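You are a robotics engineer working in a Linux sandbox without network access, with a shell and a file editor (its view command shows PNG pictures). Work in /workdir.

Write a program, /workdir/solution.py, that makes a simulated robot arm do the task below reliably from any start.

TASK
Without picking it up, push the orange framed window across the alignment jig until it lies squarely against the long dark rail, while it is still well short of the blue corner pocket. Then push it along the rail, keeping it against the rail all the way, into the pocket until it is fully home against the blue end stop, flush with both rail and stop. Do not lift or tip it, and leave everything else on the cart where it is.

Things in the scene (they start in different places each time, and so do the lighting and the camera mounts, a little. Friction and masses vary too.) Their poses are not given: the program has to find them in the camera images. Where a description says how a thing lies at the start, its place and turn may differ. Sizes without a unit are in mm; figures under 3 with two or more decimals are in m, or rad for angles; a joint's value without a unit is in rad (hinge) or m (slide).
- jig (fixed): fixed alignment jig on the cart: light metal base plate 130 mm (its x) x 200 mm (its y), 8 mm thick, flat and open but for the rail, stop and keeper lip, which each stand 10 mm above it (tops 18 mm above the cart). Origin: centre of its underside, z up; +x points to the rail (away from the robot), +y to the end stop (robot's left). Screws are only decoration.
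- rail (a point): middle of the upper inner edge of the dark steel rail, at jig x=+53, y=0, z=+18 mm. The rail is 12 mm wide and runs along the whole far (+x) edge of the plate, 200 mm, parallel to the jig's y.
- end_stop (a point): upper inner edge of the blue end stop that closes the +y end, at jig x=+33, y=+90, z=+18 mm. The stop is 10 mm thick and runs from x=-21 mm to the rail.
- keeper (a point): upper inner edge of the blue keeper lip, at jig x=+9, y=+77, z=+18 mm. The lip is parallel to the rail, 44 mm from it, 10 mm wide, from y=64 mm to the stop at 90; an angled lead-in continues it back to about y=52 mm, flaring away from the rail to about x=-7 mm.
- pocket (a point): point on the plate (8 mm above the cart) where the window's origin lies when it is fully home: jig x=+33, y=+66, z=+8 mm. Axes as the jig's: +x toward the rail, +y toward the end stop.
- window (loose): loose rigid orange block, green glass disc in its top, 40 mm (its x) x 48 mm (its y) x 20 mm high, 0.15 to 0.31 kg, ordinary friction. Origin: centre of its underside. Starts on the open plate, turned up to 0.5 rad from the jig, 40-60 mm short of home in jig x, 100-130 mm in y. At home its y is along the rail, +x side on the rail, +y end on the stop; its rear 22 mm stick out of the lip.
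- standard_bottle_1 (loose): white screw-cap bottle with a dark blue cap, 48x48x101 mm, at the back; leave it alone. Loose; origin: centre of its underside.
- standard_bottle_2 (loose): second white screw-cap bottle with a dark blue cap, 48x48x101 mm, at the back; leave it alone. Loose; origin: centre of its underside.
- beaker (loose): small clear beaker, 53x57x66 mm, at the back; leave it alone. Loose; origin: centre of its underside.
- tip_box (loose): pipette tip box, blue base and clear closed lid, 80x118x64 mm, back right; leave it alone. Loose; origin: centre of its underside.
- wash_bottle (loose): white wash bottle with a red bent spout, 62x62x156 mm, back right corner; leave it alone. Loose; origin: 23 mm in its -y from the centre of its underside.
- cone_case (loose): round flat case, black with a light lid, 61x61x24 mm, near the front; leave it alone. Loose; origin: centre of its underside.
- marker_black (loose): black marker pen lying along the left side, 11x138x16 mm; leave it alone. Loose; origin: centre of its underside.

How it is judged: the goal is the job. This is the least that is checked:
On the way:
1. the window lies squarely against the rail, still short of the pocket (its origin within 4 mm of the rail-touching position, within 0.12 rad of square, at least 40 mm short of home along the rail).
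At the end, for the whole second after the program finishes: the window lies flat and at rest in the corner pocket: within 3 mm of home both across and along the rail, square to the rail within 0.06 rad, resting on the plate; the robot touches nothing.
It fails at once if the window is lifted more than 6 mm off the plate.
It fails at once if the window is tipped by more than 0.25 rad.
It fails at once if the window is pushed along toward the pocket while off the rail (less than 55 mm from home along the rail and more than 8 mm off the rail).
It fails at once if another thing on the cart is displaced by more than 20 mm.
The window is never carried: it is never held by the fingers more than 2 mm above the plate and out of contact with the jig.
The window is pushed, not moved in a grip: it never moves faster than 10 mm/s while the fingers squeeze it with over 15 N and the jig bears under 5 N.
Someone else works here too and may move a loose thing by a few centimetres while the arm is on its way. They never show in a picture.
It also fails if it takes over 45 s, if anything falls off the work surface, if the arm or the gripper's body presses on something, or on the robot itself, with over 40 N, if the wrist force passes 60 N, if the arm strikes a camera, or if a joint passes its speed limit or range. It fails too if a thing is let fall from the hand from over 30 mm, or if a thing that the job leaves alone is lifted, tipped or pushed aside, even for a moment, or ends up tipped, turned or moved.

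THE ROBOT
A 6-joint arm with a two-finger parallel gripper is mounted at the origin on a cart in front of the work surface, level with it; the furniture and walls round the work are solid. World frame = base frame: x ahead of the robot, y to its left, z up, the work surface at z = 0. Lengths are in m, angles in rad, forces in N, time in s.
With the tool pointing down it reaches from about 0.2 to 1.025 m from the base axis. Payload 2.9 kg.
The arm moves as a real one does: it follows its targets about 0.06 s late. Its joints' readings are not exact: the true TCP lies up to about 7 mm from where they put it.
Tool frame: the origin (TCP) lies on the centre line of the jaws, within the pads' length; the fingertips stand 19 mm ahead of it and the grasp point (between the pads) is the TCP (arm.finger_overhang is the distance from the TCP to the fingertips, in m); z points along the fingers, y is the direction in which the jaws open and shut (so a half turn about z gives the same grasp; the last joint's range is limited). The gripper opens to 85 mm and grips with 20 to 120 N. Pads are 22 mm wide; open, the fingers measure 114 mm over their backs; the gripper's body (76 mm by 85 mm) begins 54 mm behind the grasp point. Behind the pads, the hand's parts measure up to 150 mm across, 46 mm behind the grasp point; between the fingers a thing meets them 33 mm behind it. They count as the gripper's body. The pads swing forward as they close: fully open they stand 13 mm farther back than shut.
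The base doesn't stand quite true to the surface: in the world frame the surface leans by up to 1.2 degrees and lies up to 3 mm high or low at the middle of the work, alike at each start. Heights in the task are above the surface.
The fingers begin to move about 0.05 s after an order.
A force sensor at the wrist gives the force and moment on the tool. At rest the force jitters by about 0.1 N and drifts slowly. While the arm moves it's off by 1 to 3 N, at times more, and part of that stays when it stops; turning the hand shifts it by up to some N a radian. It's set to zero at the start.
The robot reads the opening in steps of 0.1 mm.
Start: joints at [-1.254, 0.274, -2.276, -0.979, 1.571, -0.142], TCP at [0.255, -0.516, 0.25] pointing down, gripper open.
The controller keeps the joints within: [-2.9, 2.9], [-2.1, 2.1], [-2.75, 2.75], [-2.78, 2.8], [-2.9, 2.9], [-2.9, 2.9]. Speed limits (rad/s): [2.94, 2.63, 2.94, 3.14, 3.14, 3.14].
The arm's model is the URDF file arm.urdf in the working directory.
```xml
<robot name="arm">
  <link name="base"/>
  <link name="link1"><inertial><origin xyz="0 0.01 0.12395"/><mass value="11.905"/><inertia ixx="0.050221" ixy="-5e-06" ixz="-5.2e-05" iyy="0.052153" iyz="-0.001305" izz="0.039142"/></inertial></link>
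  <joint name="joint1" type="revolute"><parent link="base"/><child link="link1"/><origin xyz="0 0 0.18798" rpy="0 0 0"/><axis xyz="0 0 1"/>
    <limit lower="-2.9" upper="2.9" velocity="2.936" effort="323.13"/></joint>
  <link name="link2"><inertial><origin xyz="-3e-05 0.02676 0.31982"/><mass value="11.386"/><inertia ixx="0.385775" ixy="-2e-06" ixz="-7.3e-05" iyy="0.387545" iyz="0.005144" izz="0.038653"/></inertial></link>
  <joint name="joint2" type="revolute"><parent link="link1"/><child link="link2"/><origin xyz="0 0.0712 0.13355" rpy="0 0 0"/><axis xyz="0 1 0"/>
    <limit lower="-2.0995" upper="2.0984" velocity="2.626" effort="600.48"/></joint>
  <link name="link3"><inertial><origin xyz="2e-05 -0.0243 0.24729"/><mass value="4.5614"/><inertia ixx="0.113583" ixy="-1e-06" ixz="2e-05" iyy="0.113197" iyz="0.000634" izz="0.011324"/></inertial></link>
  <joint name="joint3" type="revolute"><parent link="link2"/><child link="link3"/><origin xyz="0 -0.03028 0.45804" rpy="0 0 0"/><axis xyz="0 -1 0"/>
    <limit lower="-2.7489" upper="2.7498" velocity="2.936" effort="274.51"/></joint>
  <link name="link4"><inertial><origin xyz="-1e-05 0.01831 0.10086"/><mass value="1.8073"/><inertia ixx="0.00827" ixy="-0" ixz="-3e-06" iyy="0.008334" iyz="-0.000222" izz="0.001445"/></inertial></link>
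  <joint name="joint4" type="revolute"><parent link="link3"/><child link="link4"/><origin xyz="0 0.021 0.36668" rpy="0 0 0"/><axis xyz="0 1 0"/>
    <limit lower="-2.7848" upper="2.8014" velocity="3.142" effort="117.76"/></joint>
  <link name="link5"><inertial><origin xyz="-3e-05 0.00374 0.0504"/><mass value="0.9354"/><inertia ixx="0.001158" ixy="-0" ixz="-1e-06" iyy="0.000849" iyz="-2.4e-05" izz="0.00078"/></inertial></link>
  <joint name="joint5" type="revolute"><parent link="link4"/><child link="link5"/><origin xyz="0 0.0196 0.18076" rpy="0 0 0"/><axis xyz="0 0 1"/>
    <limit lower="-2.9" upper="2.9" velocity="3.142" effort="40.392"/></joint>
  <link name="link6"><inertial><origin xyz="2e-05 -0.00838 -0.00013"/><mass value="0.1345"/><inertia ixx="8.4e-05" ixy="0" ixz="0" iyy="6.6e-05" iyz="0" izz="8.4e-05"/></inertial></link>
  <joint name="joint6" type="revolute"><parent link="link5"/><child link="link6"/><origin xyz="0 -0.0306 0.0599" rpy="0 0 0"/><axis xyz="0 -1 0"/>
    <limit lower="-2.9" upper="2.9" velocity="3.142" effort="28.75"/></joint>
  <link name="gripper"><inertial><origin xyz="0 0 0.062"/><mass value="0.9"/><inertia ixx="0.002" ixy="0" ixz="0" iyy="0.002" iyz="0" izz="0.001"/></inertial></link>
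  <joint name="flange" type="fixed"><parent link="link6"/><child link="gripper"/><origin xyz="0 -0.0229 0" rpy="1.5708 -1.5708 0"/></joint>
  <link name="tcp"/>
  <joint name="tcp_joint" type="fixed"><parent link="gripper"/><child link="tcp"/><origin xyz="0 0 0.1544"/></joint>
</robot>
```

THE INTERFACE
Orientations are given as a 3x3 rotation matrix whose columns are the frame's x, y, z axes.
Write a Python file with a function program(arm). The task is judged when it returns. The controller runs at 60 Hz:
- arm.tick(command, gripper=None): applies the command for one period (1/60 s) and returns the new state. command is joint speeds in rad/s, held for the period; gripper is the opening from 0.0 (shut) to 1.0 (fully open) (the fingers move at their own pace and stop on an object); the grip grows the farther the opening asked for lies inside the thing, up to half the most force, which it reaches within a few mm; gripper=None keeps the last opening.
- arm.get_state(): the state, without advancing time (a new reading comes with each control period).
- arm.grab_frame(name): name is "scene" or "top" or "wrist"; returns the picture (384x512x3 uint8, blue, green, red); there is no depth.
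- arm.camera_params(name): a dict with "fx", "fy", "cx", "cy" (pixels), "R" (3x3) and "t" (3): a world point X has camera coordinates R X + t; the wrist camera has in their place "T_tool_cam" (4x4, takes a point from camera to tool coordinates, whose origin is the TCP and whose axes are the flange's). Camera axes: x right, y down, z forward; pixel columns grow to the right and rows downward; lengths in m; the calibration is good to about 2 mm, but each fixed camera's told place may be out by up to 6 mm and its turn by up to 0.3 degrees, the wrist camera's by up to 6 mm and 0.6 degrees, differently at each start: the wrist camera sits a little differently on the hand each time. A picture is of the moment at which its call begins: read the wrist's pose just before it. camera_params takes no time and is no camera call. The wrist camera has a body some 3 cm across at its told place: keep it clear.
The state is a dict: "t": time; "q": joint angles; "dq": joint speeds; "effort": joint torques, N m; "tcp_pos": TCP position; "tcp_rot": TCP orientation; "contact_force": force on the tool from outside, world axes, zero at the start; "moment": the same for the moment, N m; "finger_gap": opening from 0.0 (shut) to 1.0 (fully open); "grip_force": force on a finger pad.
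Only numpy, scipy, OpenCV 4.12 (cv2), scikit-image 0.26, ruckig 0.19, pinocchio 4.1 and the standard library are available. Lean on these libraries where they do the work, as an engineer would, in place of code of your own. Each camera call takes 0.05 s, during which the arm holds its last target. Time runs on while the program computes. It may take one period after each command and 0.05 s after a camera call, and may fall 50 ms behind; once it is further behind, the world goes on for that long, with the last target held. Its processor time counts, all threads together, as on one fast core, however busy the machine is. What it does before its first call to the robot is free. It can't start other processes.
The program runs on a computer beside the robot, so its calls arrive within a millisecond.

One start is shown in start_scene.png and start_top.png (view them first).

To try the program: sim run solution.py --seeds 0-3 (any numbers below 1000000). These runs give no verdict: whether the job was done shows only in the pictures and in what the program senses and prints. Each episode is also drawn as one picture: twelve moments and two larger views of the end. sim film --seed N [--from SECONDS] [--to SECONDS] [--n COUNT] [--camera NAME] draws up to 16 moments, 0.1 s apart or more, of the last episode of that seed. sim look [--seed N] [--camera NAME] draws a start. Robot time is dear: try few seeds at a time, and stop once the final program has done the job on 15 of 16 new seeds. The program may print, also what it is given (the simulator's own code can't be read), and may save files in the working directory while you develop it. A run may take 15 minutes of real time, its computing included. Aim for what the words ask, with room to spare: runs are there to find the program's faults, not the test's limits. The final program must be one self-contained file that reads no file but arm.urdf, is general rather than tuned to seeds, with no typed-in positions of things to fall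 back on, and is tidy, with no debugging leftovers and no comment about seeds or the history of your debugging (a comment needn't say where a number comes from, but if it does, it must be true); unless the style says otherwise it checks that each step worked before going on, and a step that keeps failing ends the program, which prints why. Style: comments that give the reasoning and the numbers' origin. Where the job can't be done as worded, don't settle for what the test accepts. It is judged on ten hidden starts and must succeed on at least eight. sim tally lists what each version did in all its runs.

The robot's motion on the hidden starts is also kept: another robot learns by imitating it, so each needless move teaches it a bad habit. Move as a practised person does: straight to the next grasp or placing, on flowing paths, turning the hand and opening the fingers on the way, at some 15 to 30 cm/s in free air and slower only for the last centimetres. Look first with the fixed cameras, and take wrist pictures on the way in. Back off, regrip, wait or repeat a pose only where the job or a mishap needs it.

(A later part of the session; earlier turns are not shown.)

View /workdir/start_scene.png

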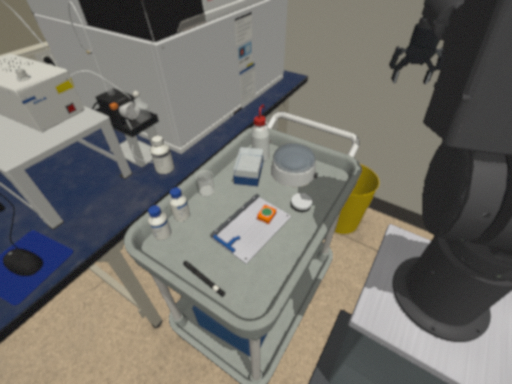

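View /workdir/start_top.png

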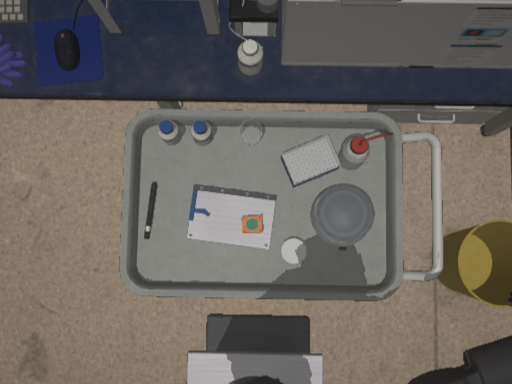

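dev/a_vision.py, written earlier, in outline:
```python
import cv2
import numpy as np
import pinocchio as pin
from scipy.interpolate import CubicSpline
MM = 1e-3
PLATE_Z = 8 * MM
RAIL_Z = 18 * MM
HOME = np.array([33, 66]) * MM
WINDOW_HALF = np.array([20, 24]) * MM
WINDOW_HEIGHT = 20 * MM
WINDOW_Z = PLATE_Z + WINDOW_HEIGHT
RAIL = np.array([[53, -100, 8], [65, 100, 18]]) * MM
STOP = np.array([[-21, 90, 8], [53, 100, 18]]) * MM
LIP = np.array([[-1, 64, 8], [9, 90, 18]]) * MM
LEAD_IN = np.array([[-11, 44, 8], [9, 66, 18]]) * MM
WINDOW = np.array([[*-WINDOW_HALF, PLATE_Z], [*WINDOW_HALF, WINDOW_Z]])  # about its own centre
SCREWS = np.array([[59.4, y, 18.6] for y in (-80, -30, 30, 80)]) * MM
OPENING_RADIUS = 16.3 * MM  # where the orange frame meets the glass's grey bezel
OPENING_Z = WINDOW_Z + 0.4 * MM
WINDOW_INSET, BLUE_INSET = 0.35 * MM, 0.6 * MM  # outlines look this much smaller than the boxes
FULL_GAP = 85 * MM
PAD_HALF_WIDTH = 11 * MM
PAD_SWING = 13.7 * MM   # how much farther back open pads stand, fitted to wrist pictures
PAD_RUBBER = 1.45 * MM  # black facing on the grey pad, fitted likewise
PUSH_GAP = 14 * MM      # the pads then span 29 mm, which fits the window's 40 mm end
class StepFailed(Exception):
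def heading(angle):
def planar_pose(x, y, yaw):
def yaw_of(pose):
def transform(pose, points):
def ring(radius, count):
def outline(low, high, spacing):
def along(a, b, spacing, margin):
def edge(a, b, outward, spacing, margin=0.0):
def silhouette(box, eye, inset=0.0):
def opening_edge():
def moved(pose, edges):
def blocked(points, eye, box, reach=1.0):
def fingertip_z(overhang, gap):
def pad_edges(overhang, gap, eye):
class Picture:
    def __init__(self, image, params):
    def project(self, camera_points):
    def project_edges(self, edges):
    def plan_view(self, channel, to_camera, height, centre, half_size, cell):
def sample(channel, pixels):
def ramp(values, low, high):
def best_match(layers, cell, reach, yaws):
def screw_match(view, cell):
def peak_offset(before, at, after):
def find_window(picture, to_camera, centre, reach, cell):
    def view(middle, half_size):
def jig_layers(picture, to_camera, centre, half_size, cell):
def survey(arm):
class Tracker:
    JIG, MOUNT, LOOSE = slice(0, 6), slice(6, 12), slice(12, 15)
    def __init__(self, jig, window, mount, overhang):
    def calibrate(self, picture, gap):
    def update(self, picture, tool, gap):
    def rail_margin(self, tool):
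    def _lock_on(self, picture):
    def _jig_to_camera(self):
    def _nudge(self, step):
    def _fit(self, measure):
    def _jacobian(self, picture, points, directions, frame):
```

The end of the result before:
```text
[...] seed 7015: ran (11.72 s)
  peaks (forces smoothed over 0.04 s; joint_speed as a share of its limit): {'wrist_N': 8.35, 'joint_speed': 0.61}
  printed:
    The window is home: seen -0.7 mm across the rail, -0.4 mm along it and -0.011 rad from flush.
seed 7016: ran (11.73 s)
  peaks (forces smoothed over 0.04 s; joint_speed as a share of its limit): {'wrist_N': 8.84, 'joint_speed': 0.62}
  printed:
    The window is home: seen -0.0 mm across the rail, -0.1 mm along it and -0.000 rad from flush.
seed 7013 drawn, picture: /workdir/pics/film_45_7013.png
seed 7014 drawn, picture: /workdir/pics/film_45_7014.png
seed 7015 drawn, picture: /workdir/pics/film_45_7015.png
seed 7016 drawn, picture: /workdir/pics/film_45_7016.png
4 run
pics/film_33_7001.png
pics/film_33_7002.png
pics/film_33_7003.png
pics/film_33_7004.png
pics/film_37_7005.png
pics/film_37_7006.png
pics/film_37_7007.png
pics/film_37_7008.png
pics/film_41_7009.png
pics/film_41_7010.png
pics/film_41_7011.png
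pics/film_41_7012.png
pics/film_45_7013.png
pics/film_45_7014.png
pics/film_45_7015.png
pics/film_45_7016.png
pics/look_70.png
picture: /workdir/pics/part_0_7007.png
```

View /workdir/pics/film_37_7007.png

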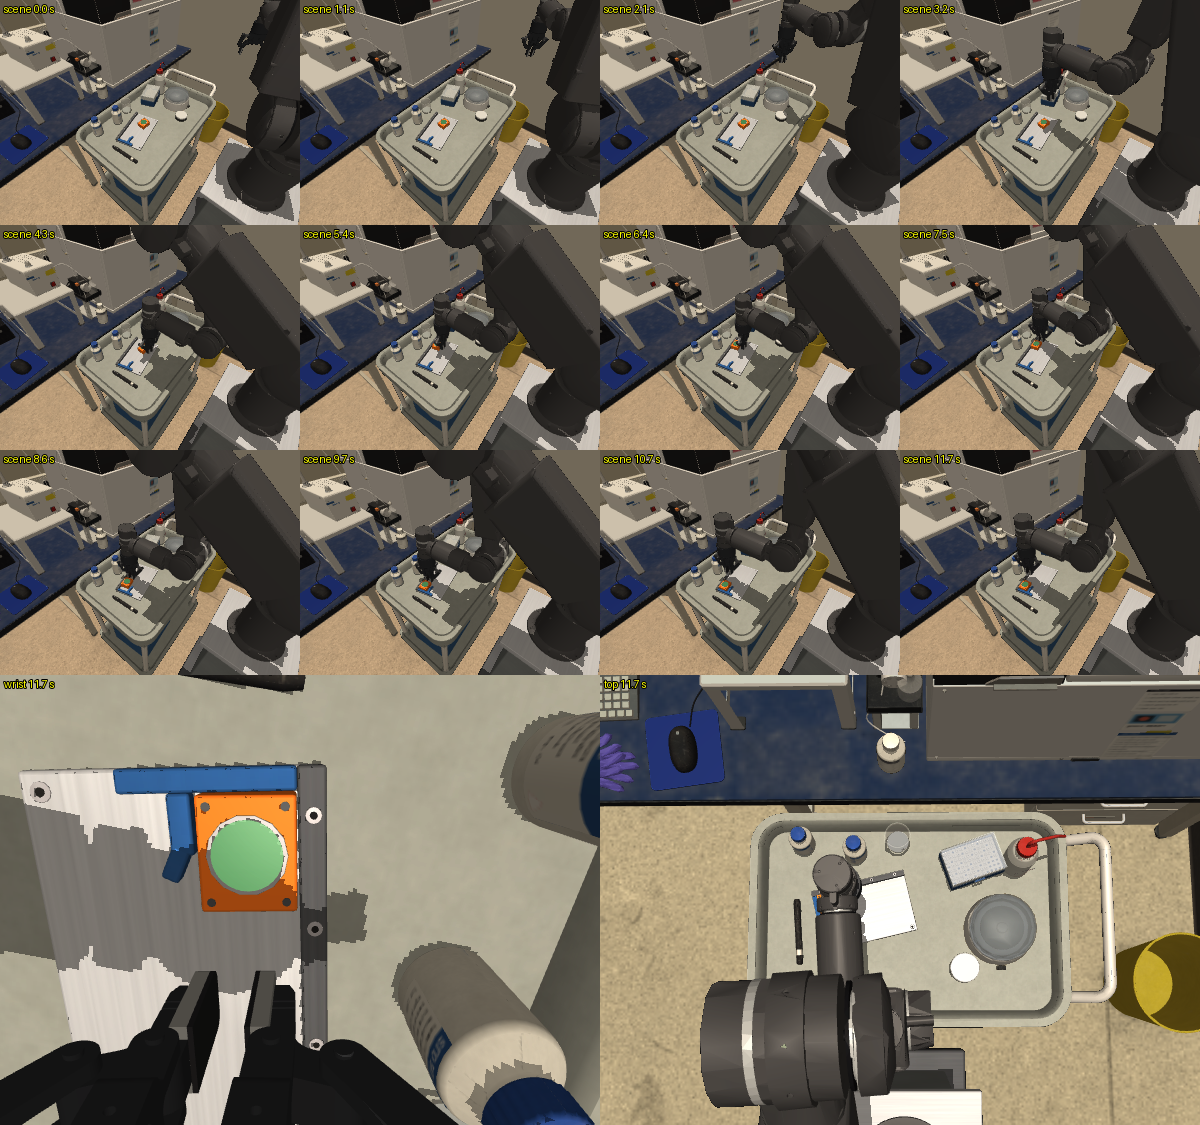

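```bash
cd /workdir; cat > dev/bott.py <<'E'
import pickle,glob
from a_vision import *
np.set_printoptions(precision=1,suppress=True)
c=pickle.load(open(glob.glob('dev/start*')[0],'rb'))['top'][1]
class A:
    def camera_params(s,n): return c
    def grab_frame(s,n): return s.im
out=[]
for s in [*range(1,47),*range(48,169)]:
    a=A(); a.im=cv2.imread('pics/look_%d.png'%s); jig,w=survey(a); p=Picture(a.im,c); T=pin.SE3(c['R'],c['t']).homogeneous@jig
    v=p.plan_view(p.blue,T,.101,[0,0],.25,.001); n,l,st,ce=cv2.connectedComponentsWithStats(np.uint8(v>.12))
    for k in range(1,n):
        y,x=ce[k]-250
        if 450<st[k,4]<1400 and abs(st[k,2]-st[k,3])<10 and x>70: out.append((s,x,y,np.sqrt(st[k,4]/np.pi),np.hypot(x,max(y-45,0))))
out=np.array(out); print(len(out)); m=out[out[:,2]<70]; print(m[m[:,1].argsort()][:12]); print(out[out[:,1].argsort()][:8])
E
python3 dev/bott.py; python3 - <<'E'
import cv2,glob,numpy as np
ims=[cv2.resize(cv2.imread(f)[675:,:600],(450,338)) for f in sorted(glob.glob('pics/film_*_70[01]?.png'))]
cv2.imwrite('dev/m.png',np.vstack([np.hstack(ims[i:i+4]) for i in range(0,16,4)]))
E
```

View /workdir/dev/m.png

View /workdir/pics/part_0_7007.png

```text
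327
[[ 72.  107.8  43.6  14.2 107.8]
 [165.  117.1   6.8  14.9 117.1]
 [151.  119.2  17.1  14.3 119.2]
 [ 17.  122.1  63.   14.2 123.4]
 [ 12.  122.7  36.2  14.8 122.7]
 [100.  127.6  18.7  14.9 127.6]
 [142.  128.   37.8  14.9 128. ]
 [ 25.  130.4  23.8  14.4 130.4]
 [ 27.  132.6 -16.8  14.4 132.6]
 [166.  132.9  21.2  13.6 132.9]
 [ 88.  135.9  45.7  14.5 135.9]
 [ 24.  136.4  60.2  15.1 137.3]]
[[  4.   93.6 209.8  15.  189.5]
 [ 29.   95.4 200.6  14.5 182.5]
 [153.   96.7 152.   14.2 144.2]
 [ 77.   99.4 173.8  14.5 162.7]
 [ 72.  100.2 143.1  14.5 140.2]
 [109.  106.7 184.5  15.  175.6]
 [ 12.  107.  130.2  14.8 136.8]
 [ 72.  107.8  43.6  14.2 107.8]]
```

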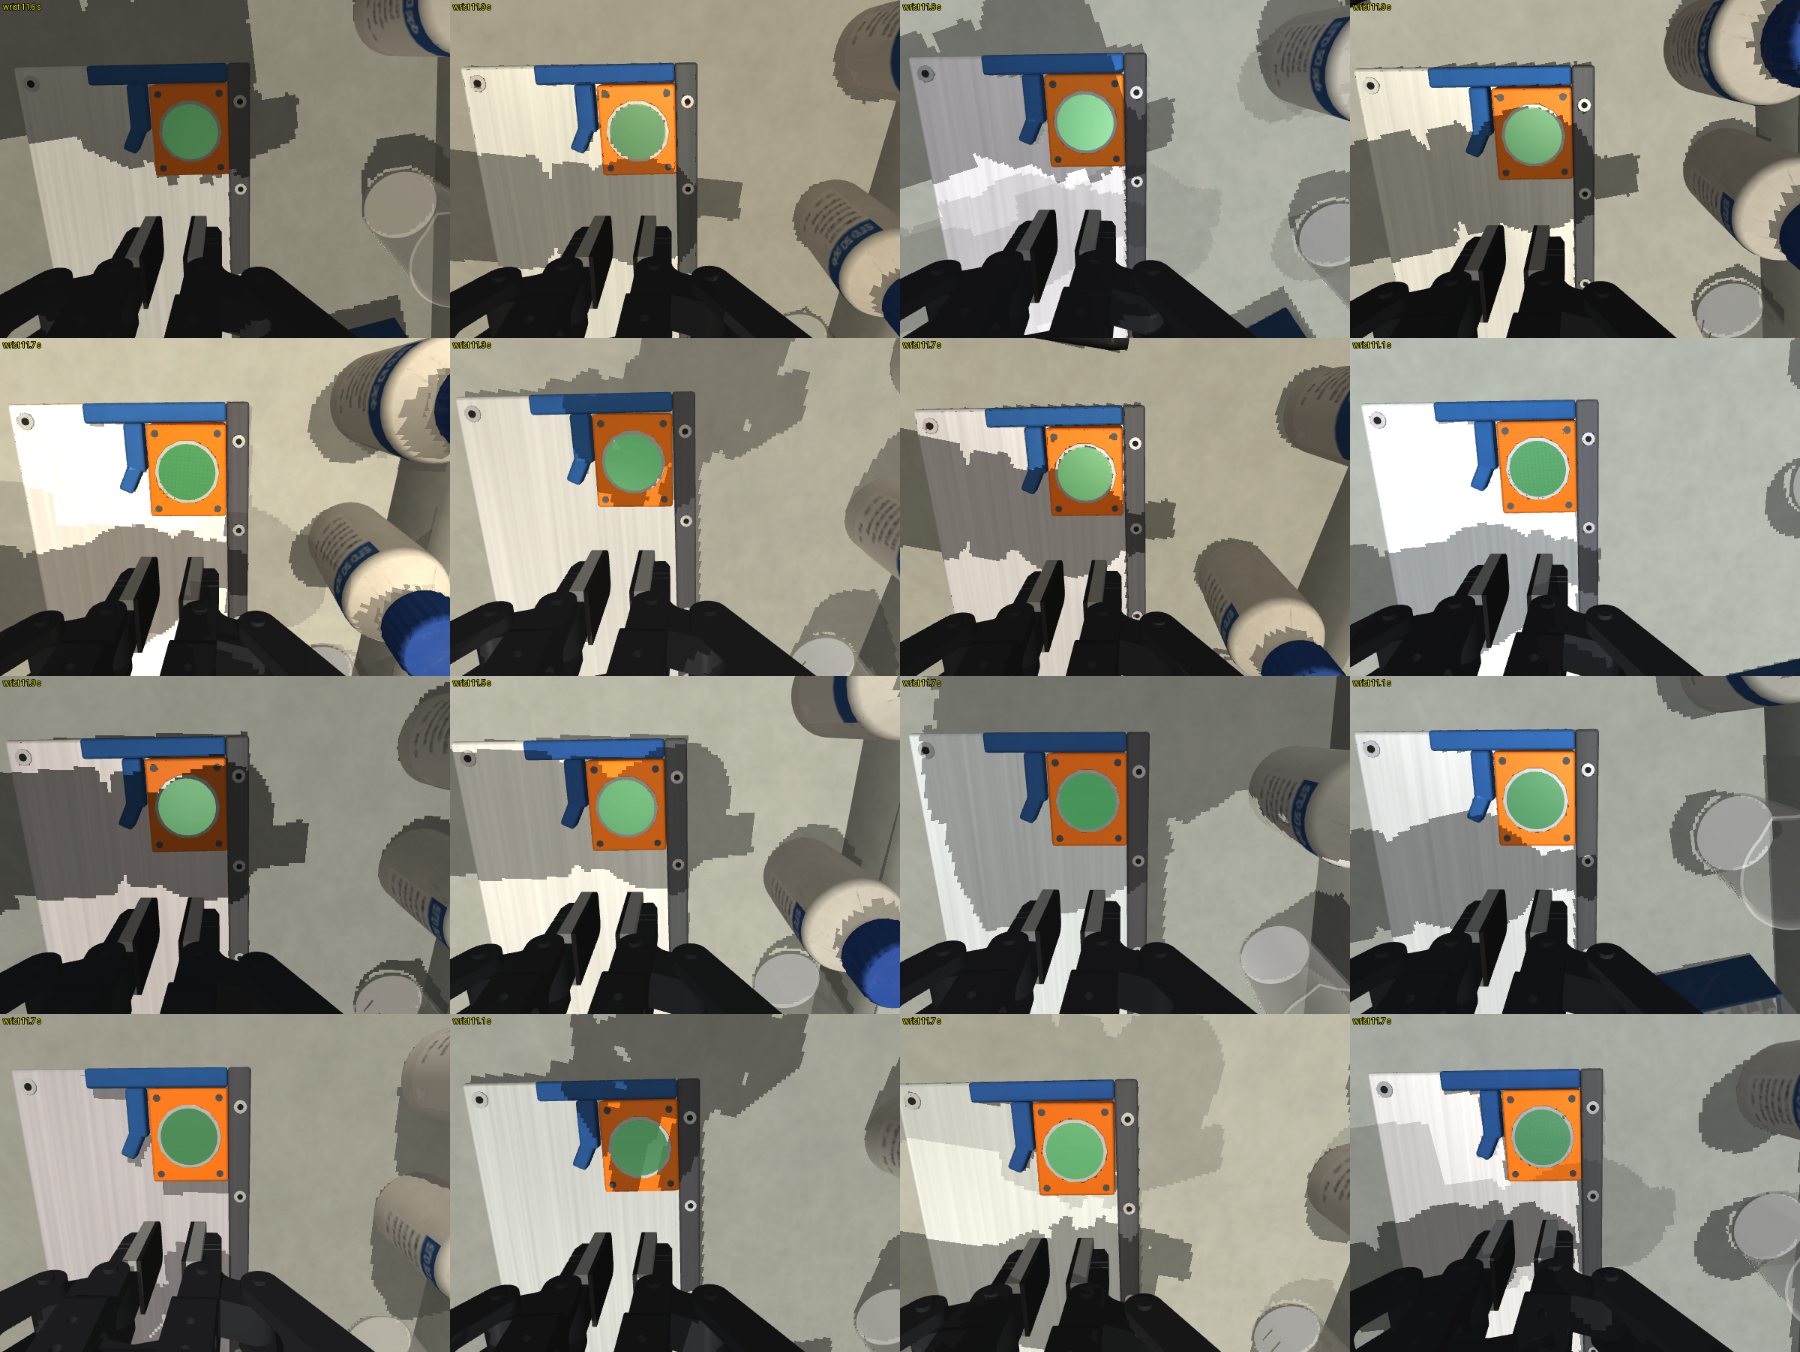

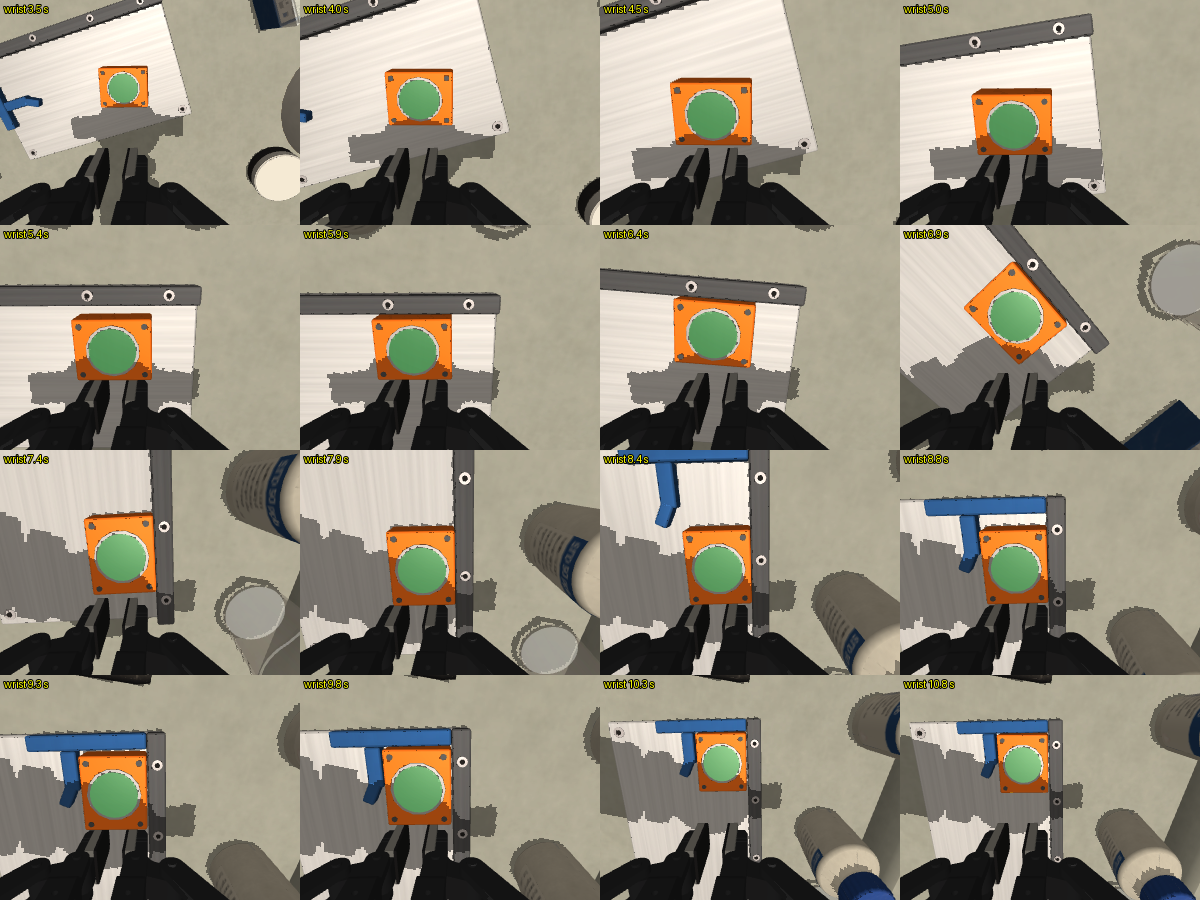

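```bash
cd /workdir && sim tally | tail -40; ls pics | tail -5; cmp <(cat dev/a_vision.py dev/b_motion.py) solution.py && echo same; wc -l solution.py; sim film --seed 223 --n 12 --camera top
```

```bash
cd /workdir && cat solution.py
```

```text
versions 1-2: 3 runs
version 3, dev/run.py: 2 runs, on seeds 0,39; peak wrist force 52 N, highest fall 0 mm, largest shift of a thing to be left alone 0 mm
version 4, dev/run.py: 2 runs, on seeds 0,39; peak wrist force 15 N, highest fall 0 mm, largest shift of a thing to be left alone 0 mm
version 5, dev/run.py: 2 runs, on seeds 20,39; peak wrist force 9 N, highest fall 0 mm, largest shift of a thing to be left alone 0 mm
version 6, dev/run.py: 4 runs, on seeds 17,23-24,43; peak wrist force 14 N, highest fall 0 mm, largest shift of a thing to be left alone 0 mm
version 7, dev/runf.py: 1 runs, on seeds 101; peak wrist force 9 N, highest fall 0 mm, largest shift of a thing to be left alone 0 mm
version 8, dev/runf.py: 1 runs, on seeds 102; peak wrist force 9 N, highest fall 0 mm, largest shift of a thing to be left alone 0 mm
version 9, dev/runf.py: 1 runs, on seeds 103; peak wrist force 9 N, highest fall 0 mm, largest shift of a thing to be left alone 0 mm
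version 10, dev/runf.py: 1 runs, on seeds 104; peak wrist force 15 N, highest fall 0 mm, largest shift of a thing to be left alone 0 mm
version 11, dev/runf.py: 1 runs, on seeds 105; peak wrist force 10 N, highest fall 0 mm, largest shift of a thing to be left alone 0 mm
version 12, solution.py: 8 runs, on seeds 5001-5008; peak wrist force 14 N, highest fall 0 mm, largest shift of a thing to be left alone 0 mm
version 13, dev/run.py: 3 runs, on seeds 220,223,5002; peak wrist force 9 N, highest fall 0 mm, largest shift of a thing to be left alone 0 mm
version 14, solution.py as it stands: 16 runs, on seeds 7001-7016; peak wrist force 15 N, highest fall 0 mm, largest shift of a thing to be left alone 0 mm
look_96.png
look_97.png
look_98.png
look_99.png
part_0_7007.png
same
937 solution.py
picture: /workdir/pics/part_1_223.png
```

```text
"""Push the framed window against the jig's rail, then along the rail into the pocket.

The fingers are held a little apart and push with their front edges. Two points of
contact fix the window's heading, so it can be steered without being gripped:
  1. come down behind its long side and steer it square onto the rail;
  2. swing a quarter turn round its rear corner;
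  3. push its rear end along the rail until the end stop is felt.
The top camera finds the jig and the window. Wrist pictures taken on the move refine
both and check each push; the wrist force sensor ends each push.

Lengths are in m and angles in rad. The parts' sizes are the task's unless said otherwise.
"""
import cv2
import numpy as np
import pinocchio as pin
from scipy.interpolate import CubicSpline

MM = 1e-3
cv2.setNumThreads(1)  # all threads' processor time counts, so more of them gain nothing

# ---- The jig and the window, in the jig's frame ---------------------------------
PLATE_Z = 8 * MM
RAIL_Z = 18 * MM
HOME = np.array([33, 66]) * MM
WINDOW_HALF = np.array([20, 24]) * MM
WINDOW_HEIGHT = 20 * MM
WINDOW_Z = PLATE_Z + WINDOW_HEIGHT
# Boxes as (lowest corner, highest corner). LEAD_IN only bounds the angled piece.
RAIL = np.array([[53, -100, 8], [65, 100, 18]]) * MM
STOP = np.array([[-21, 90, 8], [53, 100, 18]]) * MM
LIP = np.array([[-1, 64, 8], [9, 90, 18]]) * MM
LEAD_IN = np.array([[-11, 44, 8], [9, 66, 18]]) * MM
WINDOW = np.array([[*-WINDOW_HALF, PLATE_Z], [*WINDOW_HALF, WINDOW_Z]])  # about its own centre
# Measured in wrist pictures. The rail's screw heads serve as landmarks because, unlike
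# the rail's own edges, they cannot be confused with the edge of a shadow.
SCREWS = np.array([[59.4, y, 18.6] for y in (-80, -30, 30, 80)]) * MM
OPENING_RADIUS = 16.3 * MM  # where the orange frame meets the glass's grey bezel
OPENING_Z = WINDOW_Z + 0.4 * MM
WINDOW_INSET, BLUE_INSET = 0.35 * MM, 0.6 * MM  # outlines look this much smaller than the boxes

# ---- The hand -------------------------------------------------------------------
FULL_GAP = 85 * MM
PAD_HALF_WIDTH = 11 * MM
PAD_SWING = 13.7 * MM   # how much farther back open pads stand, fitted to wrist pictures
PAD_RUBBER = 1.45 * MM  # black facing on the grey pad, fitted likewise
PUSH_GAP = 14 * MM      # the pads then span 29 mm, which fits the window's 40 mm end


class StepFailed(Exception):
    """A step could not be done; the message says why."""


# =================================================================================
# Geometry
# =================================================================================
def heading(angle):
    return np.array([np.cos(angle), np.sin(angle)])


def planar_pose(x, y, yaw):
    return pin.SE3(pin.rpy.rpyToMatrix(0.0, 0.0, yaw), np.array([x, y, 0.0])).homogeneous


def yaw_of(pose):
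    return np.arctan2(pose[1, 0], pose[0, 0])


def transform(pose, points):
    return points @ pose[:3, :3].T + pose[:3, 3]


def ring(radius, count):
    return radius * heading(np.linspace(0, 2 * np.pi, count, endpoint=False)).T


def outline(low, high, spacing):
    """Points round the rectangle with the given corners."""
    corners = np.array([low, [high[0], low[1]], high, [low[0], high[1]], low])
    return np.vstack([along(a, b, spacing, 0) for a, b in zip(corners, corners[1:])])


def along(a, b, spacing, margin):
    """Evenly spaced points from a to b that keep a margin from both ends."""
    length = np.linalg.norm(b - a)
    count = max(1, round((length - 2 * margin) / spacing))
    distances = margin + (np.arange(count) + 0.5) / count * (length - 2 * margin)
    return a + np.outer(distances / length, b - a)


def edge(a, b, outward, spacing, margin=0.0):
    """Samples of a straight edge as rows of (point, tangent, direction out of the thing)."""
    a, b = np.asarray(a), np.asarray(b)
    points = along(a, b, spacing, margin)
    return np.stack(np.broadcast_arrays(points, (b - a) / np.linalg.norm(b - a), outward), 1)


def silhouette(box, eye, inset=0.0):
    """Edge samples of a box's outline as seen from eye."""
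    edges = []
    for i, j in ((0, 1), (0, 2), (1, 2)):
        for side_i, side_j in np.ndindex(2, 2):
            sign_i, sign_j = 2 * side_i - 1, 2 * side_j - 1
            # An edge is on the outline if just one of its two faces looks at the eye.
            if (sign_i * (eye[i] - box[side_i, i]) > 0) != (sign_j * (eye[j] - box[side_j, j]) > 0):
                ends, outward = box.copy(), np.zeros(3)
                ends[:, i], ends[:, j] = box[side_i, i], box[side_j, j]
                outward[[i, j]] = sign_i, sign_j
                edges.append(edge(*(ends - inset * outward), outward, 2.5 * MM, 2 * MM))
    return np.vstack(edges)


def opening_edge():
    """Edge samples of the round opening in the window's frame."""
    radial = np.c_[ring(1.0, 40), np.zeros(40)]
    return np.stack([OPENING_RADIUS * radial + [0, 0, OPENING_Z], np.cross([0, 0, 1], radial), -radial], 1)


def moved(pose, edges):
    """Edge samples carried into another frame."""
    edges = edges @ pose[:3, :3].T
    edges[:, 0] += pose[:3, 3]
    return edges


def blocked(points, eye, box, reach=1.0):
    """Which rays from eye through the points meet the box within reach x their length."""
    rays = points - eye + 1e-12
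    near, far = (box[0] - 1 * MM - eye) / rays, (box[1] + 1 * MM - eye) / rays
    enter, leave = np.minimum(near, far).max(1), np.maximum(near, far).min(1)
    return (enter < leave) & (enter < reach)


def fingertip_z(overhang, gap):
    """How far the fingertips stand ahead of the TCP; the pads swing on an arc."""
    return overhang - PAD_SWING * (gap / FULL_GAP) ** 2


def pad_edges(overhang, gap, eye):
    """Edge samples (tool frame) of the pads' black facings, which are darker than all around."""
    tip, front = fingertip_z(overhang, gap), PAD_HALF_WIDTH
    edges = []
    for side in (-1, 1):
        face, seam = side * gap / 2, side * (gap / 2 + PAD_RUBBER)
        edges.append(edge((front, seam, tip), (front, seam, tip - 36 * MM), (0, side, 0), 2 * MM, 3 * MM))
        if side * (eye[1] - face) < -5 * MM:  # the gripping face is in sight
            edges.append(edge((front, face, tip), (-front, face, tip), (0, 0, 1), 2 * MM, 3 * MM))
            edges.append(edge((-front, face, tip), (-front, face, tip - 20 * MM), (-1, 0, 0), 2 * MM, 3 * MM))
    return np.vstack(edges)


# =================================================================================
# Pictures
# =================================================================================
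class Picture:
    """A camera frame as colour maps. Ratios of colours are used as shadows leave them alone."""

    def __init__(self, image, params):
        self.K = np.array([[params["fx"], 0, params["cx"]], [0, params["fy"], params["cy"]], [0, 0, 1]])
        self.size = np.array(image.shape[1::-1])
        blue, green, red = cv2.split(image.astype(np.float32))
        total = blue + green + red + 15  # the 15 calms the noise in black pixels
        self.orange = np.maximum(red - blue, 0) / total
        self.blue = (blue - red) / total
        self.darkness = -np.log(total)

    def project(self, camera_points):
        pixels = camera_points @ self.K.T
        return pixels[..., :2] / pixels[..., 2:]

    def project_edges(self, edges):
        """Pixels and outward unit normals of edge samples given in the camera's frame."""
        pixels = self.project(edges[:, 0])
        tangents, outward = (self.project(edges[:, 0] + 0.1 * MM * edges[:, k]) - pixels for k in (1, 2))
        normals = tangents[:, ::-1] * [1, -1] / np.linalg.norm(tangents, axis=1, keepdims=True)
        return pixels, normals * np.sign((normals * outward).sum(1, keepdims=True))

    def plan_view(self, channel, to_camera, height, centre, half_size, cell):
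        """Resample a channel onto a square of the plane z = height, indexed [x, y]."""
        n = round(half_size / cell)
        x0, y0 = np.asarray(centre) - n * cell
        to_plane = np.array([[0, cell, x0], [cell, 0, y0], [0, 0, height], [0, 0, 1]])
        return cv2.warpPerspective(channel, self.K @ to_camera[:3] @ to_plane, (2 * n + 1, 2 * n + 1),
                                   flags=cv2.INTER_LINEAR | cv2.WARP_INVERSE_MAP)


def sample(channel, pixels):
    return cv2.remap(channel, pixels.astype(np.float32), None, cv2.INTER_LINEAR,
                     borderMode=cv2.BORDER_REPLICATE)


def ramp(values, low, high):
    return np.clip((values - low) / (high - low), 0, 1)


def best_match(layers, cell, reach, yaws):
    """Search shifts and turns of a point pattern about the middle of some plan views.

    layers holds (view, points, weight); a pose scores the weighted sum of the views'
    means over their points. Returns (score, shift, yaw) of the best pose.
    """
    n = round(reach / cell)
    best = (-np.inf, None, None)
    for yaw in yaws:
        turn = planar_pose(0, 0, yaw)[:2, :2]
        score = np.zeros((2 * n + 1, 2 * n + 1), np.float32)
        for view, points, weight in layers:
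            cells = np.rint(points @ turn.T / cell).astype(int) + len(view) // 2 - n
            shifted = np.lib.stride_tricks.sliding_window_view(view, score.shape)
            score += weight * shifted[cells[:, 0], cells[:, 1]].mean(0)
        peak = np.unravel_index(score.argmax(), score.shape)
        if score[peak] > best[0]:
            best = (score[peak], (np.array(peak) - n) * cell, yaw)
    return best


def screw_match(view, cell):
    """Likeness to a screw head (light ring, dark socket) at each cell of a view of darkness."""
    n = round(5 * MM / cell)
    radius = np.hypot(*np.mgrid[-n:n + 1, -n:n + 1]) * cell
    # Soft edges, because pictures taken on the move are blurred.
    around = ramp(radius, 2.6 * MM, 4.4 * MM)
    socket = 1 - ramp(radius, 0.6 * MM, 2.4 * MM)
    template = (around + 1.5 * socket).astype(np.float32)
    in_picture = cv2.erode(np.uint8(view < 0), np.ones(template.shape))  # the view is 0 outside it
    return np.pad(cv2.matchTemplate(view, template, cv2.TM_CCOEFF_NORMED), n) * in_picture


def peak_offset(before, at, after):
    """Where the parabola through three evenly spaced values peaks, in steps from the middle."""
    return np.clip(0.5 * (after - before) / np.maximum(2 * at - before - after, 1e-9), -1, 1)


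def find_window(picture, to_camera, centre, reach, cell):
    """Coarse (x, y, yaw) of the window within reach of centre, or None if it is not seen.

    Only the orange frame is used: glare can bleach the green glass to grey.
    """
    def view(middle, half_size):
        return ramp(picture.plan_view(picture.orange, to_camera, WINDOW_Z, middle, half_size, cell), 0, 0.25)

    # A ring that is more orange than its middle and its surroundings gives the place ...
    orange = view(centre, reach + 40 * MM)
    score, shift, _ = best_match([(orange, ring(19 * MM, 16), 1), (orange, ring(11 * MM, 8), -0.6),
                                  (orange, ring(36 * MM, 12), -0.6)], cell, reach, [0.0])
    if score < 0.3:
        return None
    # ... and then the frame's outline gives the turn.
    centre = centre + shift
    orange = view(centre, 45 * MM)
    inner, outer = WINDOW_HALF - 1.5 * MM, WINDOW_HALF + 2.5 * MM
    _, shift, yaw = best_match([(orange, ring(OPENING_RADIUS - 1.5 * MM, 24), -1),
                                (orange, outline(-inner, inner, 3 * MM), 1),
                                (orange, outline(-outer, outer, 3 * MM), -0.5)],
                               cell, 4 * MM, np.arange(-1.3, 1.31, 0.04))
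    return np.array([*(centre + shift), yaw])


def jig_layers(picture, to_camera, centre, half_size, cell):
    """The jig as layers for best_match: the blue parts score up to 1, the rail up to 0.7."""
    place = (to_camera, RAIL_Z, centre, half_size, cell)
    blue = ramp(picture.plan_view(picture.blue, *place), 0.03, 0.13)
    inside = [outline(box[0, :2] + 2.5 * MM, box[1, :2] - 2.5 * MM, 6 * MM) for box in (STOP, LIP)]
    around = outline(STOP[0, :2] - 4 * MM, STOP[1, :2] + 4 * MM, 6 * MM)
    # A top-hat wider than the rail's 12 mm brings out dark strips and ignores broad shadows.
    kernel = np.ones([2 * round(8 * MM / cell) + 1] * 2)
    darkness = picture.plan_view(picture.darkness, *place)
    strips = ramp(cv2.morphologyEx(darkness, cv2.MORPH_TOPHAT, kernel), 0, 0.4)
    rail = outline(RAIL[0, :2] + 2.5 * MM, RAIL[1, :2] - 2.5 * MM, 16 * MM)
    return [(blue, np.vstack(inside), 1), (blue, around, -1), (strips, rail, 0.7)]


def survey(arm):
    """Poses of the jig (4x4, world) and the window (x, y, yaw on the jig) from the top camera."""
    params = arm.camera_params("top")
    picture = Picture(arm.grab_frame("top"), params)
    to_camera = pin.SE3(params["R"], params["t"]).homogeneous
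    eye, axis = -params["R"].T @ params["t"], params["R"][2]
    view_centre = (eye - axis * eye[2] / axis[2])[:2]
    cell = 2 * MM  # about one pixel
    window = find_window(picture, to_camera, view_centre, 0.35, cell)
    if window is None:
        return None

    # The window lies on the plate, so the jig's origin is within 100 mm of it.
    layers = jig_layers(picture, to_camera, window[:2], 0.24, cell)
    score, shift, yaw = best_match(layers, cell, 0.1, np.arange(-0.6, 0.61, 0.03))
    if score < 0.8:  # the rail alone is not enough
        return None
    jig = planar_pose(*(window[:2] + shift), yaw)
    on_jig = np.linalg.inv(jig) @ planar_pose(*window)
    return jig, np.array([*on_jig[:2, 3], yaw_of(on_jig)])


class Tracker:
    """Iterated Kalman filter that fits the model's edges to wrist pictures.

    It estimates the jig's pose (6), the camera's mount (6) and the window's pose on the
    jig (3). The pads are in every picture and pin the mount down, so the fingertips are
    known relative to the jig despite the errors of the told mount and the joint readings.
    """
    JIG, MOUNT, LOOSE = slice(0, 6), slice(6, 12), slice(12, 15)

    def __init__(self, jig, window, mount, overhang):
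        self.jig, self.window, self.mount, self.overhang = jig, window, np.array(mount), overhang
        # Spreads that cover the stated errors: top camera and arm together, the
        # surface's lean, the wrist camera's place and turn.
        self.cov = np.diag(np.r_[10 * MM, 10 * MM, 5 * MM, 0.015, 0.015, 0.03,
                                 [4 * MM] * 3, [0.006] * 3, np.ones(3)] ** 2)
        self.tool = None     # the tool's pose at the last picture
        self.lens = None     # any wrist picture, for its projection
        self.locked = False  # whether the wrist camera has found the jig yet

    def calibrate(self, picture, gap):
        """Fit the mount to the pads. Wide-open fingers show the camera's distance best."""
        self.lens = picture
        edges = moved(np.linalg.inv(self.mount), pad_edges(self.overhang, gap, self.mount[:3, 3]))[::2]
        _, normals = picture.project_edges(edges)
        # The mount's error is worth some 20 pixels, so search it coarsely first.
< truncated lines 319-630 >
...e up this far beyond it
SEATED_FORCE = 4.0      # N: well above the 1 to 2 N that slide the window
STANDOFF = 8 * MM       # from the window while the fingers come down or go round it
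HOVER = 34 * MM         # fingertips above the plate, clear of the 20 mm window
# Along the rail the hand is turned slightly toward it, so the outer finger leads and turns
# the window's nose onto the rail; it also edges toward the rail, so that the pads' friction
# holds the tail there. It is set a little outward to keep the inner finger off the rail.
RAIL_TOE_IN = 0.02
RAIL_DRIFT = 4 * MM
RAIL_OFFSET = 5 * MM
ATTEMPTS = 3


def tip_height(window):
    """Fingertips above the plate: low, so that the push cannot tip the window, but above
    the 10 mm lead-in where the fingers could meet that."""
    return 6 * MM if window[1] < 15 * MM else 14 * MM


def lean_for(pose):
    """By the URDF, an upright hand nearer than about 0.45 m to the base folds the elbow to its
    limit on the way down. This much lean keeps the elbow some 0.05 rad clear of it."""
    return np.clip(5 * (0.46 - np.linalg.norm(pose[:2])), 0, 0.5)


def direction(pose):
    """The change of pose per metre pushed."""
    return np.r_[heading(pose[YAW]), 0, 0, 0]


class Job:
    def __init__(self, arm):
        self.hand = Hand(arm)
        for _ in range(ATTEMPTS):
            found = survey(arm)
            if found:
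                break
        else:
            raise StepFailed("the top camera does not show the window on the jig")
        params = arm.camera_params("wrist")
        self.tracker = Tracker(*found, params["T_tool_cam"], arm.finger_overhang)
        gap = self.hand.state["finger_gap"] * FULL_GAP
        self.tracker.calibrate(Picture(arm.grab_frame("wrist"), params), gap)
        self.detour_ends = 0.0  # when the last large change of aim will have been made

    def run(self):
        """Do the job. A step that goes wrong is taken up again from above the window."""
        self.travel_in()
        for _ in range(ATTEMPTS):
            try:
                trouble = self.attempt()
            except Bumped as bump:
                trouble = str(bump)
            self.rise()
            if self.look() and self.is_home():
                return
            trouble = trouble or "the window is not flush in the pocket"
            print(f"Not done yet: {trouble}.")
        raise StepFailed(trouble)

    def attempt(self):
        """One pass through the pushes still needed. Returns what went wrong, if anything."""
        on_rail = self.is_on_rail()
        if not self.come_down(self.rear_start if on_rail else self.side_start):
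            return "the window is not seen to stay in front of the fingers"
        if not on_rail:
            felt = self.push_to_rail()
            if not (self.look() and self.is_on_rail()):
                return "the window is not square on the rail" if felt else "the rail was not felt"
            self.swing_round()
        if not self.push_home():
            return "the push along the rail did not reach the end stop"
        return None

    # ---- Seeing -----------------------------------------------------------------
    def look(self):
        return self.tracker.update(*self.hand.photograph())

    def is_on_rail(self):
        """Within half of what the task allows at the end (3 mm, 0.06 rad)."""
        x, _, yaw = self.tracker.window
        return abs(x - HOME[0]) < 1.5 * MM and abs(yaw) < 0.03

    def is_home(self):
        return self.is_on_rail() and abs(self.tracker.window[1] - HOME[1]) < 1.5 * MM

    # ---- Poses ------------------------------------------------------------------
    def in_world(self, point, height, yaw, lean=0.0):
        """The hand pose for a point on the jig, a height above its plate and a yaw on it."""
        jig = self.tracker.jig
        return np.r_[transform(jig, np.r_[point, PLATE_Z + height]), yaw_of(jig) + yaw, lean]

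    def behind(self, centre, distance, height, yaw, lean=0.0):
        """The pose at which the fingers touch a face that far behind centre. A leaning hand
        touches the face's top edge, so its tips stay back a little."""
        distance = distance + (WINDOW_HEIGHT - height) * np.tan(lean)
        return self.in_world(centre - distance * heading(yaw), height, yaw, lean)

    def side_start(self):
        """Where the push across begins: facing the middle of the window's long side."""
        window = self.tracker.window
        place = (window[:2], WINDOW_HALF[0] + STANDOFF, tip_height(window), window[2])
        return self.behind(*place, lean_for(self.behind(*place)))

    def rear_start(self):
        """Where the push along the rail begins: facing the window's rear end."""
        window = self.tracker.window
        return self.behind(window[:2] - [RAIL_OFFSET, 0], WINDOW_HALF[1] + STANDOFF,
                           tip_height(window), np.pi / 2 - RAIL_TOE_IN)

    def above(self, pose):
        return pose + (HOVER - tip_height(self.tracker.window)) * UP

    # ---- Steps ------------------------------------------------------------------
    def aim_at(self, goal):
        """Bend the strokes under way so that they end at goal. True if that took only a
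        small change, one that fits within the gap left between fingers and window."""
        change = goal - self.hand.pose(np.inf)
        size = np.linalg.norm(change[:3]) + 20 * MM * np.abs(change[YAW:]).sum()  # at the fingers' edges
        ends = self.hand.stroke(change, 0.35 + size / 0.12 + 0.4 * np.abs(change[YAW:]).max())
        small = size < STANDOFF / 2
        if not small:
            self.detour_ends = max(self.detour_ends, ends)
        return small

    def travel_in(self):
        """Swing round the base to above the window, turning and narrowing the fingers on
        the way. The descent starts late, to stay high over the things on the cart."""
        hand = self.hand
        start, goal = hand.pose(np.inf), self.above(self.side_start())
        radii = np.hypot([start[0], goal[0]], [start[1], goal[1]])
        bearings = np.arctan2([start[1], goal[1]], [start[0], goal[0]])
        square = yaw_of(self.tracker.jig)

        def swing(share):
            # Drawing in, and turning from the jig's yaw to the window's, both come late:
            # that keeps the rail in the wrist camera's sight.
            radius = np.interp(share ** 3, [0, 1], radii)
            point = radius * heading(np.interp(share, [0, 1], bearings))
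            turn = share * (square - start[YAW]) + share ** 4 * (goal[YAW] - square)
            return np.r_[point - start[:2], 0, turn, 0]

        ease = 0.35
        duration = radii.mean() * abs(bearings[1] - bearings[0]) / (1 - ease) / TRAVEL_SPEED
        arrival = hand.stroke(swing, duration, ease=ease)
        hand.stroke((goal[Z] - start[Z]) * UP, 1.7, delay=duration - 1.4, ease=0.4)
        hand.stroke(goal[LEAN] * np.eye(5)[LEAN], 1.1, delay=duration - 1.1)
        # Lower down the camera loses the rail, so the first picture is timed to show it best.
        best = max(arrival - np.arange(0.8, 1.3, 0.05),
                   key=lambda time: self.tracker.rail_margin(hand.tool(hand.pose(time))))
        for time in (best, arrival - 0.5):
            hand.run(time)
            if self.look():
                self.aim_at(self.above(self.side_start()))
        hand.run(arrival - 0.1)

    def come_down(self, start_pose):
        """Lower the fingers to start_pose() once a picture confirms that they are above it.
        True if the window is still there when they are down."""
        hand = self.hand
        for _ in range(2 * ATTEMPTS):
            hand.run(self.detour_ends - 0.15)
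            if not self.look():
                # From higher up and over the plate's middle, everything is in sight.
                lookout = self.in_world([10 * MM, -20 * MM], 0.15, 0.0)
                lookout[LEAN] = lean_for(lookout)
                self.aim_at(lookout)
            elif self.aim_at(self.above(start_pose())):
                break
        else:
            return False
        down = hand.stroke(start_pose() - hand.pose(np.inf), 0.7)
        hand.run(down - 0.35)
        if not self.look() or np.linalg.norm((start_pose() - hand.pose(np.inf))[:3]) > STANDOFF / 2:
            hand.halt()
            return False
        self.aim_at(start_pose())
        return True

    def push_to_rail(self):
        """Push the window onto the rail along an arc that squares it up. True if the rail was felt."""
        x, y, yaw = self.tracker.window
        height, lean = tip_height(self.tracker.window), self.hand.pose(np.inf)[LEAN]
        # The window runs along its own heading, which eases to zero 4 mm before the rail.
        # Even 0.5 rad with 40 mm to go is an arc of over 50 mm radius, which fingers
        # spanning 29 mm can steer. The rail squares up any rest.
        xs = np.linspace(x - STANDOFF * np.cos(yaw), HOME[0], 200)
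        turned = ramp(xs, min(x, HOME[0] - STANDOFF), HOME[0] - 4 * MM)
        yaws = yaw * (1 - np.array([progress(share, 0.25) for share in turned]))
        ys = y - STANDOFF * np.sin(yaw) + np.r_[0, np.cumsum(np.tan(yaws[1:]) * np.diff(xs))]
        # The arc must not carry it off the rail's open end, nor far toward the pocket.
        ys += ramp(xs, xs[0], xs[-1]) * (np.clip(ys[-1], min(y, -70 * MM), max(y, 0)) - ys[-1])
        ways = xs + 50 * MM * np.abs(yaw - yaws)  # turning counts as way, so tight arcs go slower

        def pose_at(way):
            centre_x, centre_y, centre_yaw = (np.interp(way, ways, values) for values in (xs, ys, yaws))
            return self.behind(np.array([centre_x, centre_y]), WINDOW_HALF[0], height, centre_yaw, lean)

        def if_following(goal):
            # A window that has slipped askew would strike the rail corner first.
            skew = yaw_of(self.tracker.jig) + self.tracker.window[2] - yaw_of(self.tracker.tool)
            return goal if abs(skew) < 0.25 else None

        return self.push(pose_at, ways[0], ways[-1], [0.62], if_following)

    def swing_round(self):
        """Back off and go round the window's rear corner, facing the window all the way."""
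        hand, window = self.hand, self.tracker.window.copy()
        start, goal = hand.pose(np.inf), self.rear_start()
        back = -STANDOFF * direction(start)

        def orbit(share):
            # The fingers' front stays STANDOFF outside the window's corner at every yaw.
            yaw = share * (np.pi / 2 - RAIL_TOE_IN)
            return self.behind(window[:2], WINDOW_HALF @ heading(yaw) + STANDOFF, tip_height(window),
                               yaw, start[LEAN] * (1 - share))

        first = orbit(0)
        rest = goal - (start + back) - (orbit(1) - first)
        hand.stroke(back, 0.4)
        done = hand.stroke(self.frozen(lambda share: orbit(share) + share * rest), 1.45, delay=0.05, ease=0.4)
        hand.run(done - 0.4)

    def push_home(self):
        """Push the window along the rail to the end stop. True if the stop was felt."""
        x, y, _ = self.tracker.window
        height = tip_height(self.tracker.window)

        def pose_at(centre_y):
            drift = RAIL_DRIFT * ramp(centre_y, y, max(HOME[1], y + 10 * MM))
            return self.behind(np.array([x - RAIL_OFFSET + drift, centre_y]), WINDOW_HALF[1], height,
                               np.pi / 2 - RAIL_TOE_IN)

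        def keep_on_rail(goal):
            # The pads drag the window with them, so sideways the hand only edges in, by the
            # gap that is seen. A big gap needs a new push from the side.
            gap = HOME[0] - self.tracker.window[0]
            if gap > 4 * MM:
                return None
            inward = direction(self.in_world(HOME, 0, 0))
            return goal + (np.clip(gap, 0, 2 * MM) - (goal - self.hand.pose(np.inf)) @ inward) * inward

        return self.push(pose_at, y - STANDOFF, HOME[1], [0.35, 0.68], keep_on_rail)

    def push(self, pose_at, begin, contact, picture_shares, review):
        """Follow pose_at(coordinate) from begin toward contact, creep the last millimetres
        and stop on feeling resistance. True if it was felt.

        Pictures at the given shares of the time correct the goal. review(goal) may amend
        the corrected goal, or return None to break off.
        """
        hand, ease = self.hand, 0.4
        blend = 0.25  # the creep starts this long before the push ends, so the hand never stops
        end = contact - CREEP_FROM - CREEP_SPEED * blend / 2
        duration = 0.5 + abs(end - begin) / PUSH_SPEED
        started = hand.clock
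        hand.stroke(self.frozen(lambda share: pose_at(begin + share * (end - begin))), duration, ease=ease)
        forward, creep = direction(pose_at(contact)), contact + CREEP_PAST - end
        creep_time = creep / CREEP_SPEED + blend
        give_up = hand.stroke(creep * forward, creep_time, delay=duration - blend, ease=blend / creep_time)
        pictures = [started + share * duration for share in picture_shares]
        felt = False
        while not felt and hand.clock < give_up:
            if pictures and hand.clock > pictures[0]:
                pictures.pop(0)
                if self.look():
                    goal = review(pose_at(end) + creep * forward)
                    if goal is None:
                        break
                    self.aim_at(goal)
            force = hand.step()
            # The sensor is noisier at speed, so only the creep uses the fine threshold.
            limit = SEATED_FORCE if hand.clock > started + duration - blend else BUMP_FORCE / 2
            felt = -force @ forward[:3] > limit
            if not felt and np.linalg.norm(force) > BUMP_FORCE:
                hand.halt()
                raise Bumped("the hand met something during a push")
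        hand.halt()
        return felt

    def rise(self):
        """Back away from the window, so as not to drag it, and lift the fingers clear."""
        hand = self.hand
        pose = hand.pose(np.inf)
        clear = self.in_world(self.tracker.window[:2], 55 * MM, 0.0)[Z]
        hand.stroke(-STANDOFF * direction(pose), 0.45)
        done = hand.stroke(max(clear - pose[Z], 0) * UP, 0.6, delay=0.2)
        while hand.clock < done:
            hand.step()

    @staticmethod
    def frozen(poses):
        """A stroke's curve through poses(share), fixed now so later pictures cannot jolt it."""
        shares = np.linspace(0, 1, 25)
        table = np.array([poses(share) for share in shares])
        return CubicSpline(shares, table - table[0])


def program(arm):
    try:
        job = Job(arm)
        job.run()
    except (StepFailed, Bumped) as why:
        print(f"Stopped: {why}.")
    else:
        across, lengthwise = (job.tracker.window[:2] - HOME) / MM
        print(f"The window is home: seen {across:+.1f} mm across the rail, {lengthwise:+.1f} mm along it "
              f"and {job.tracker.window[2]:+.3f} rad from flush.")
```

View /workdir/pics/part_1_223.png

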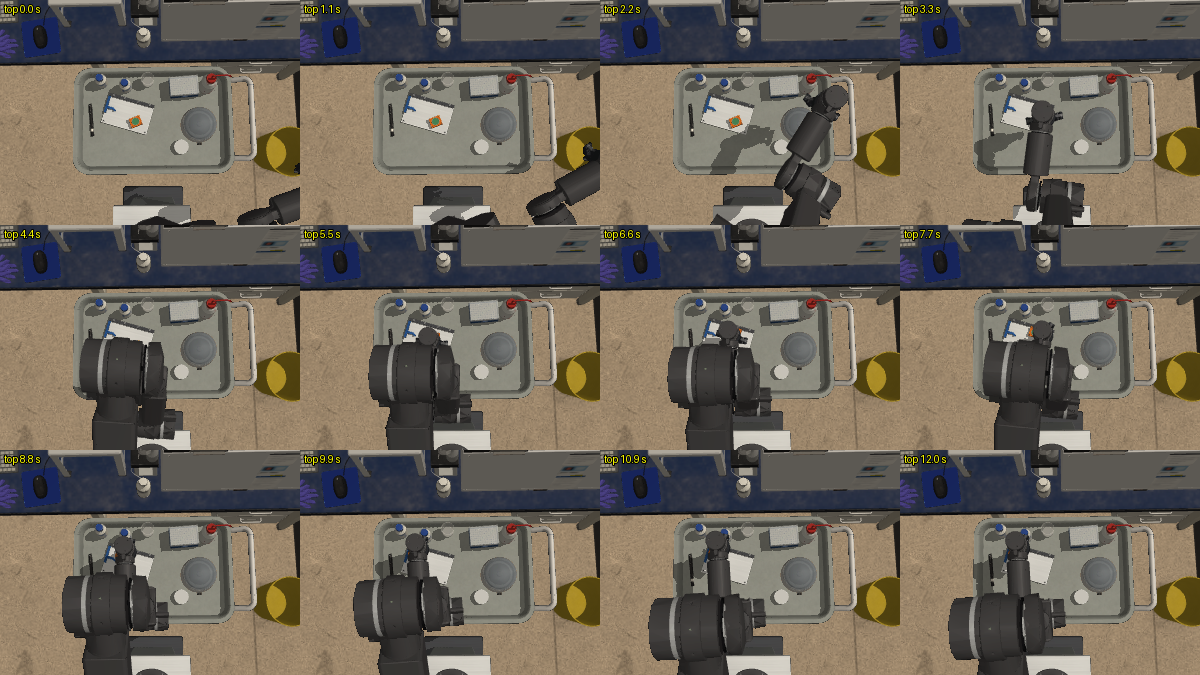

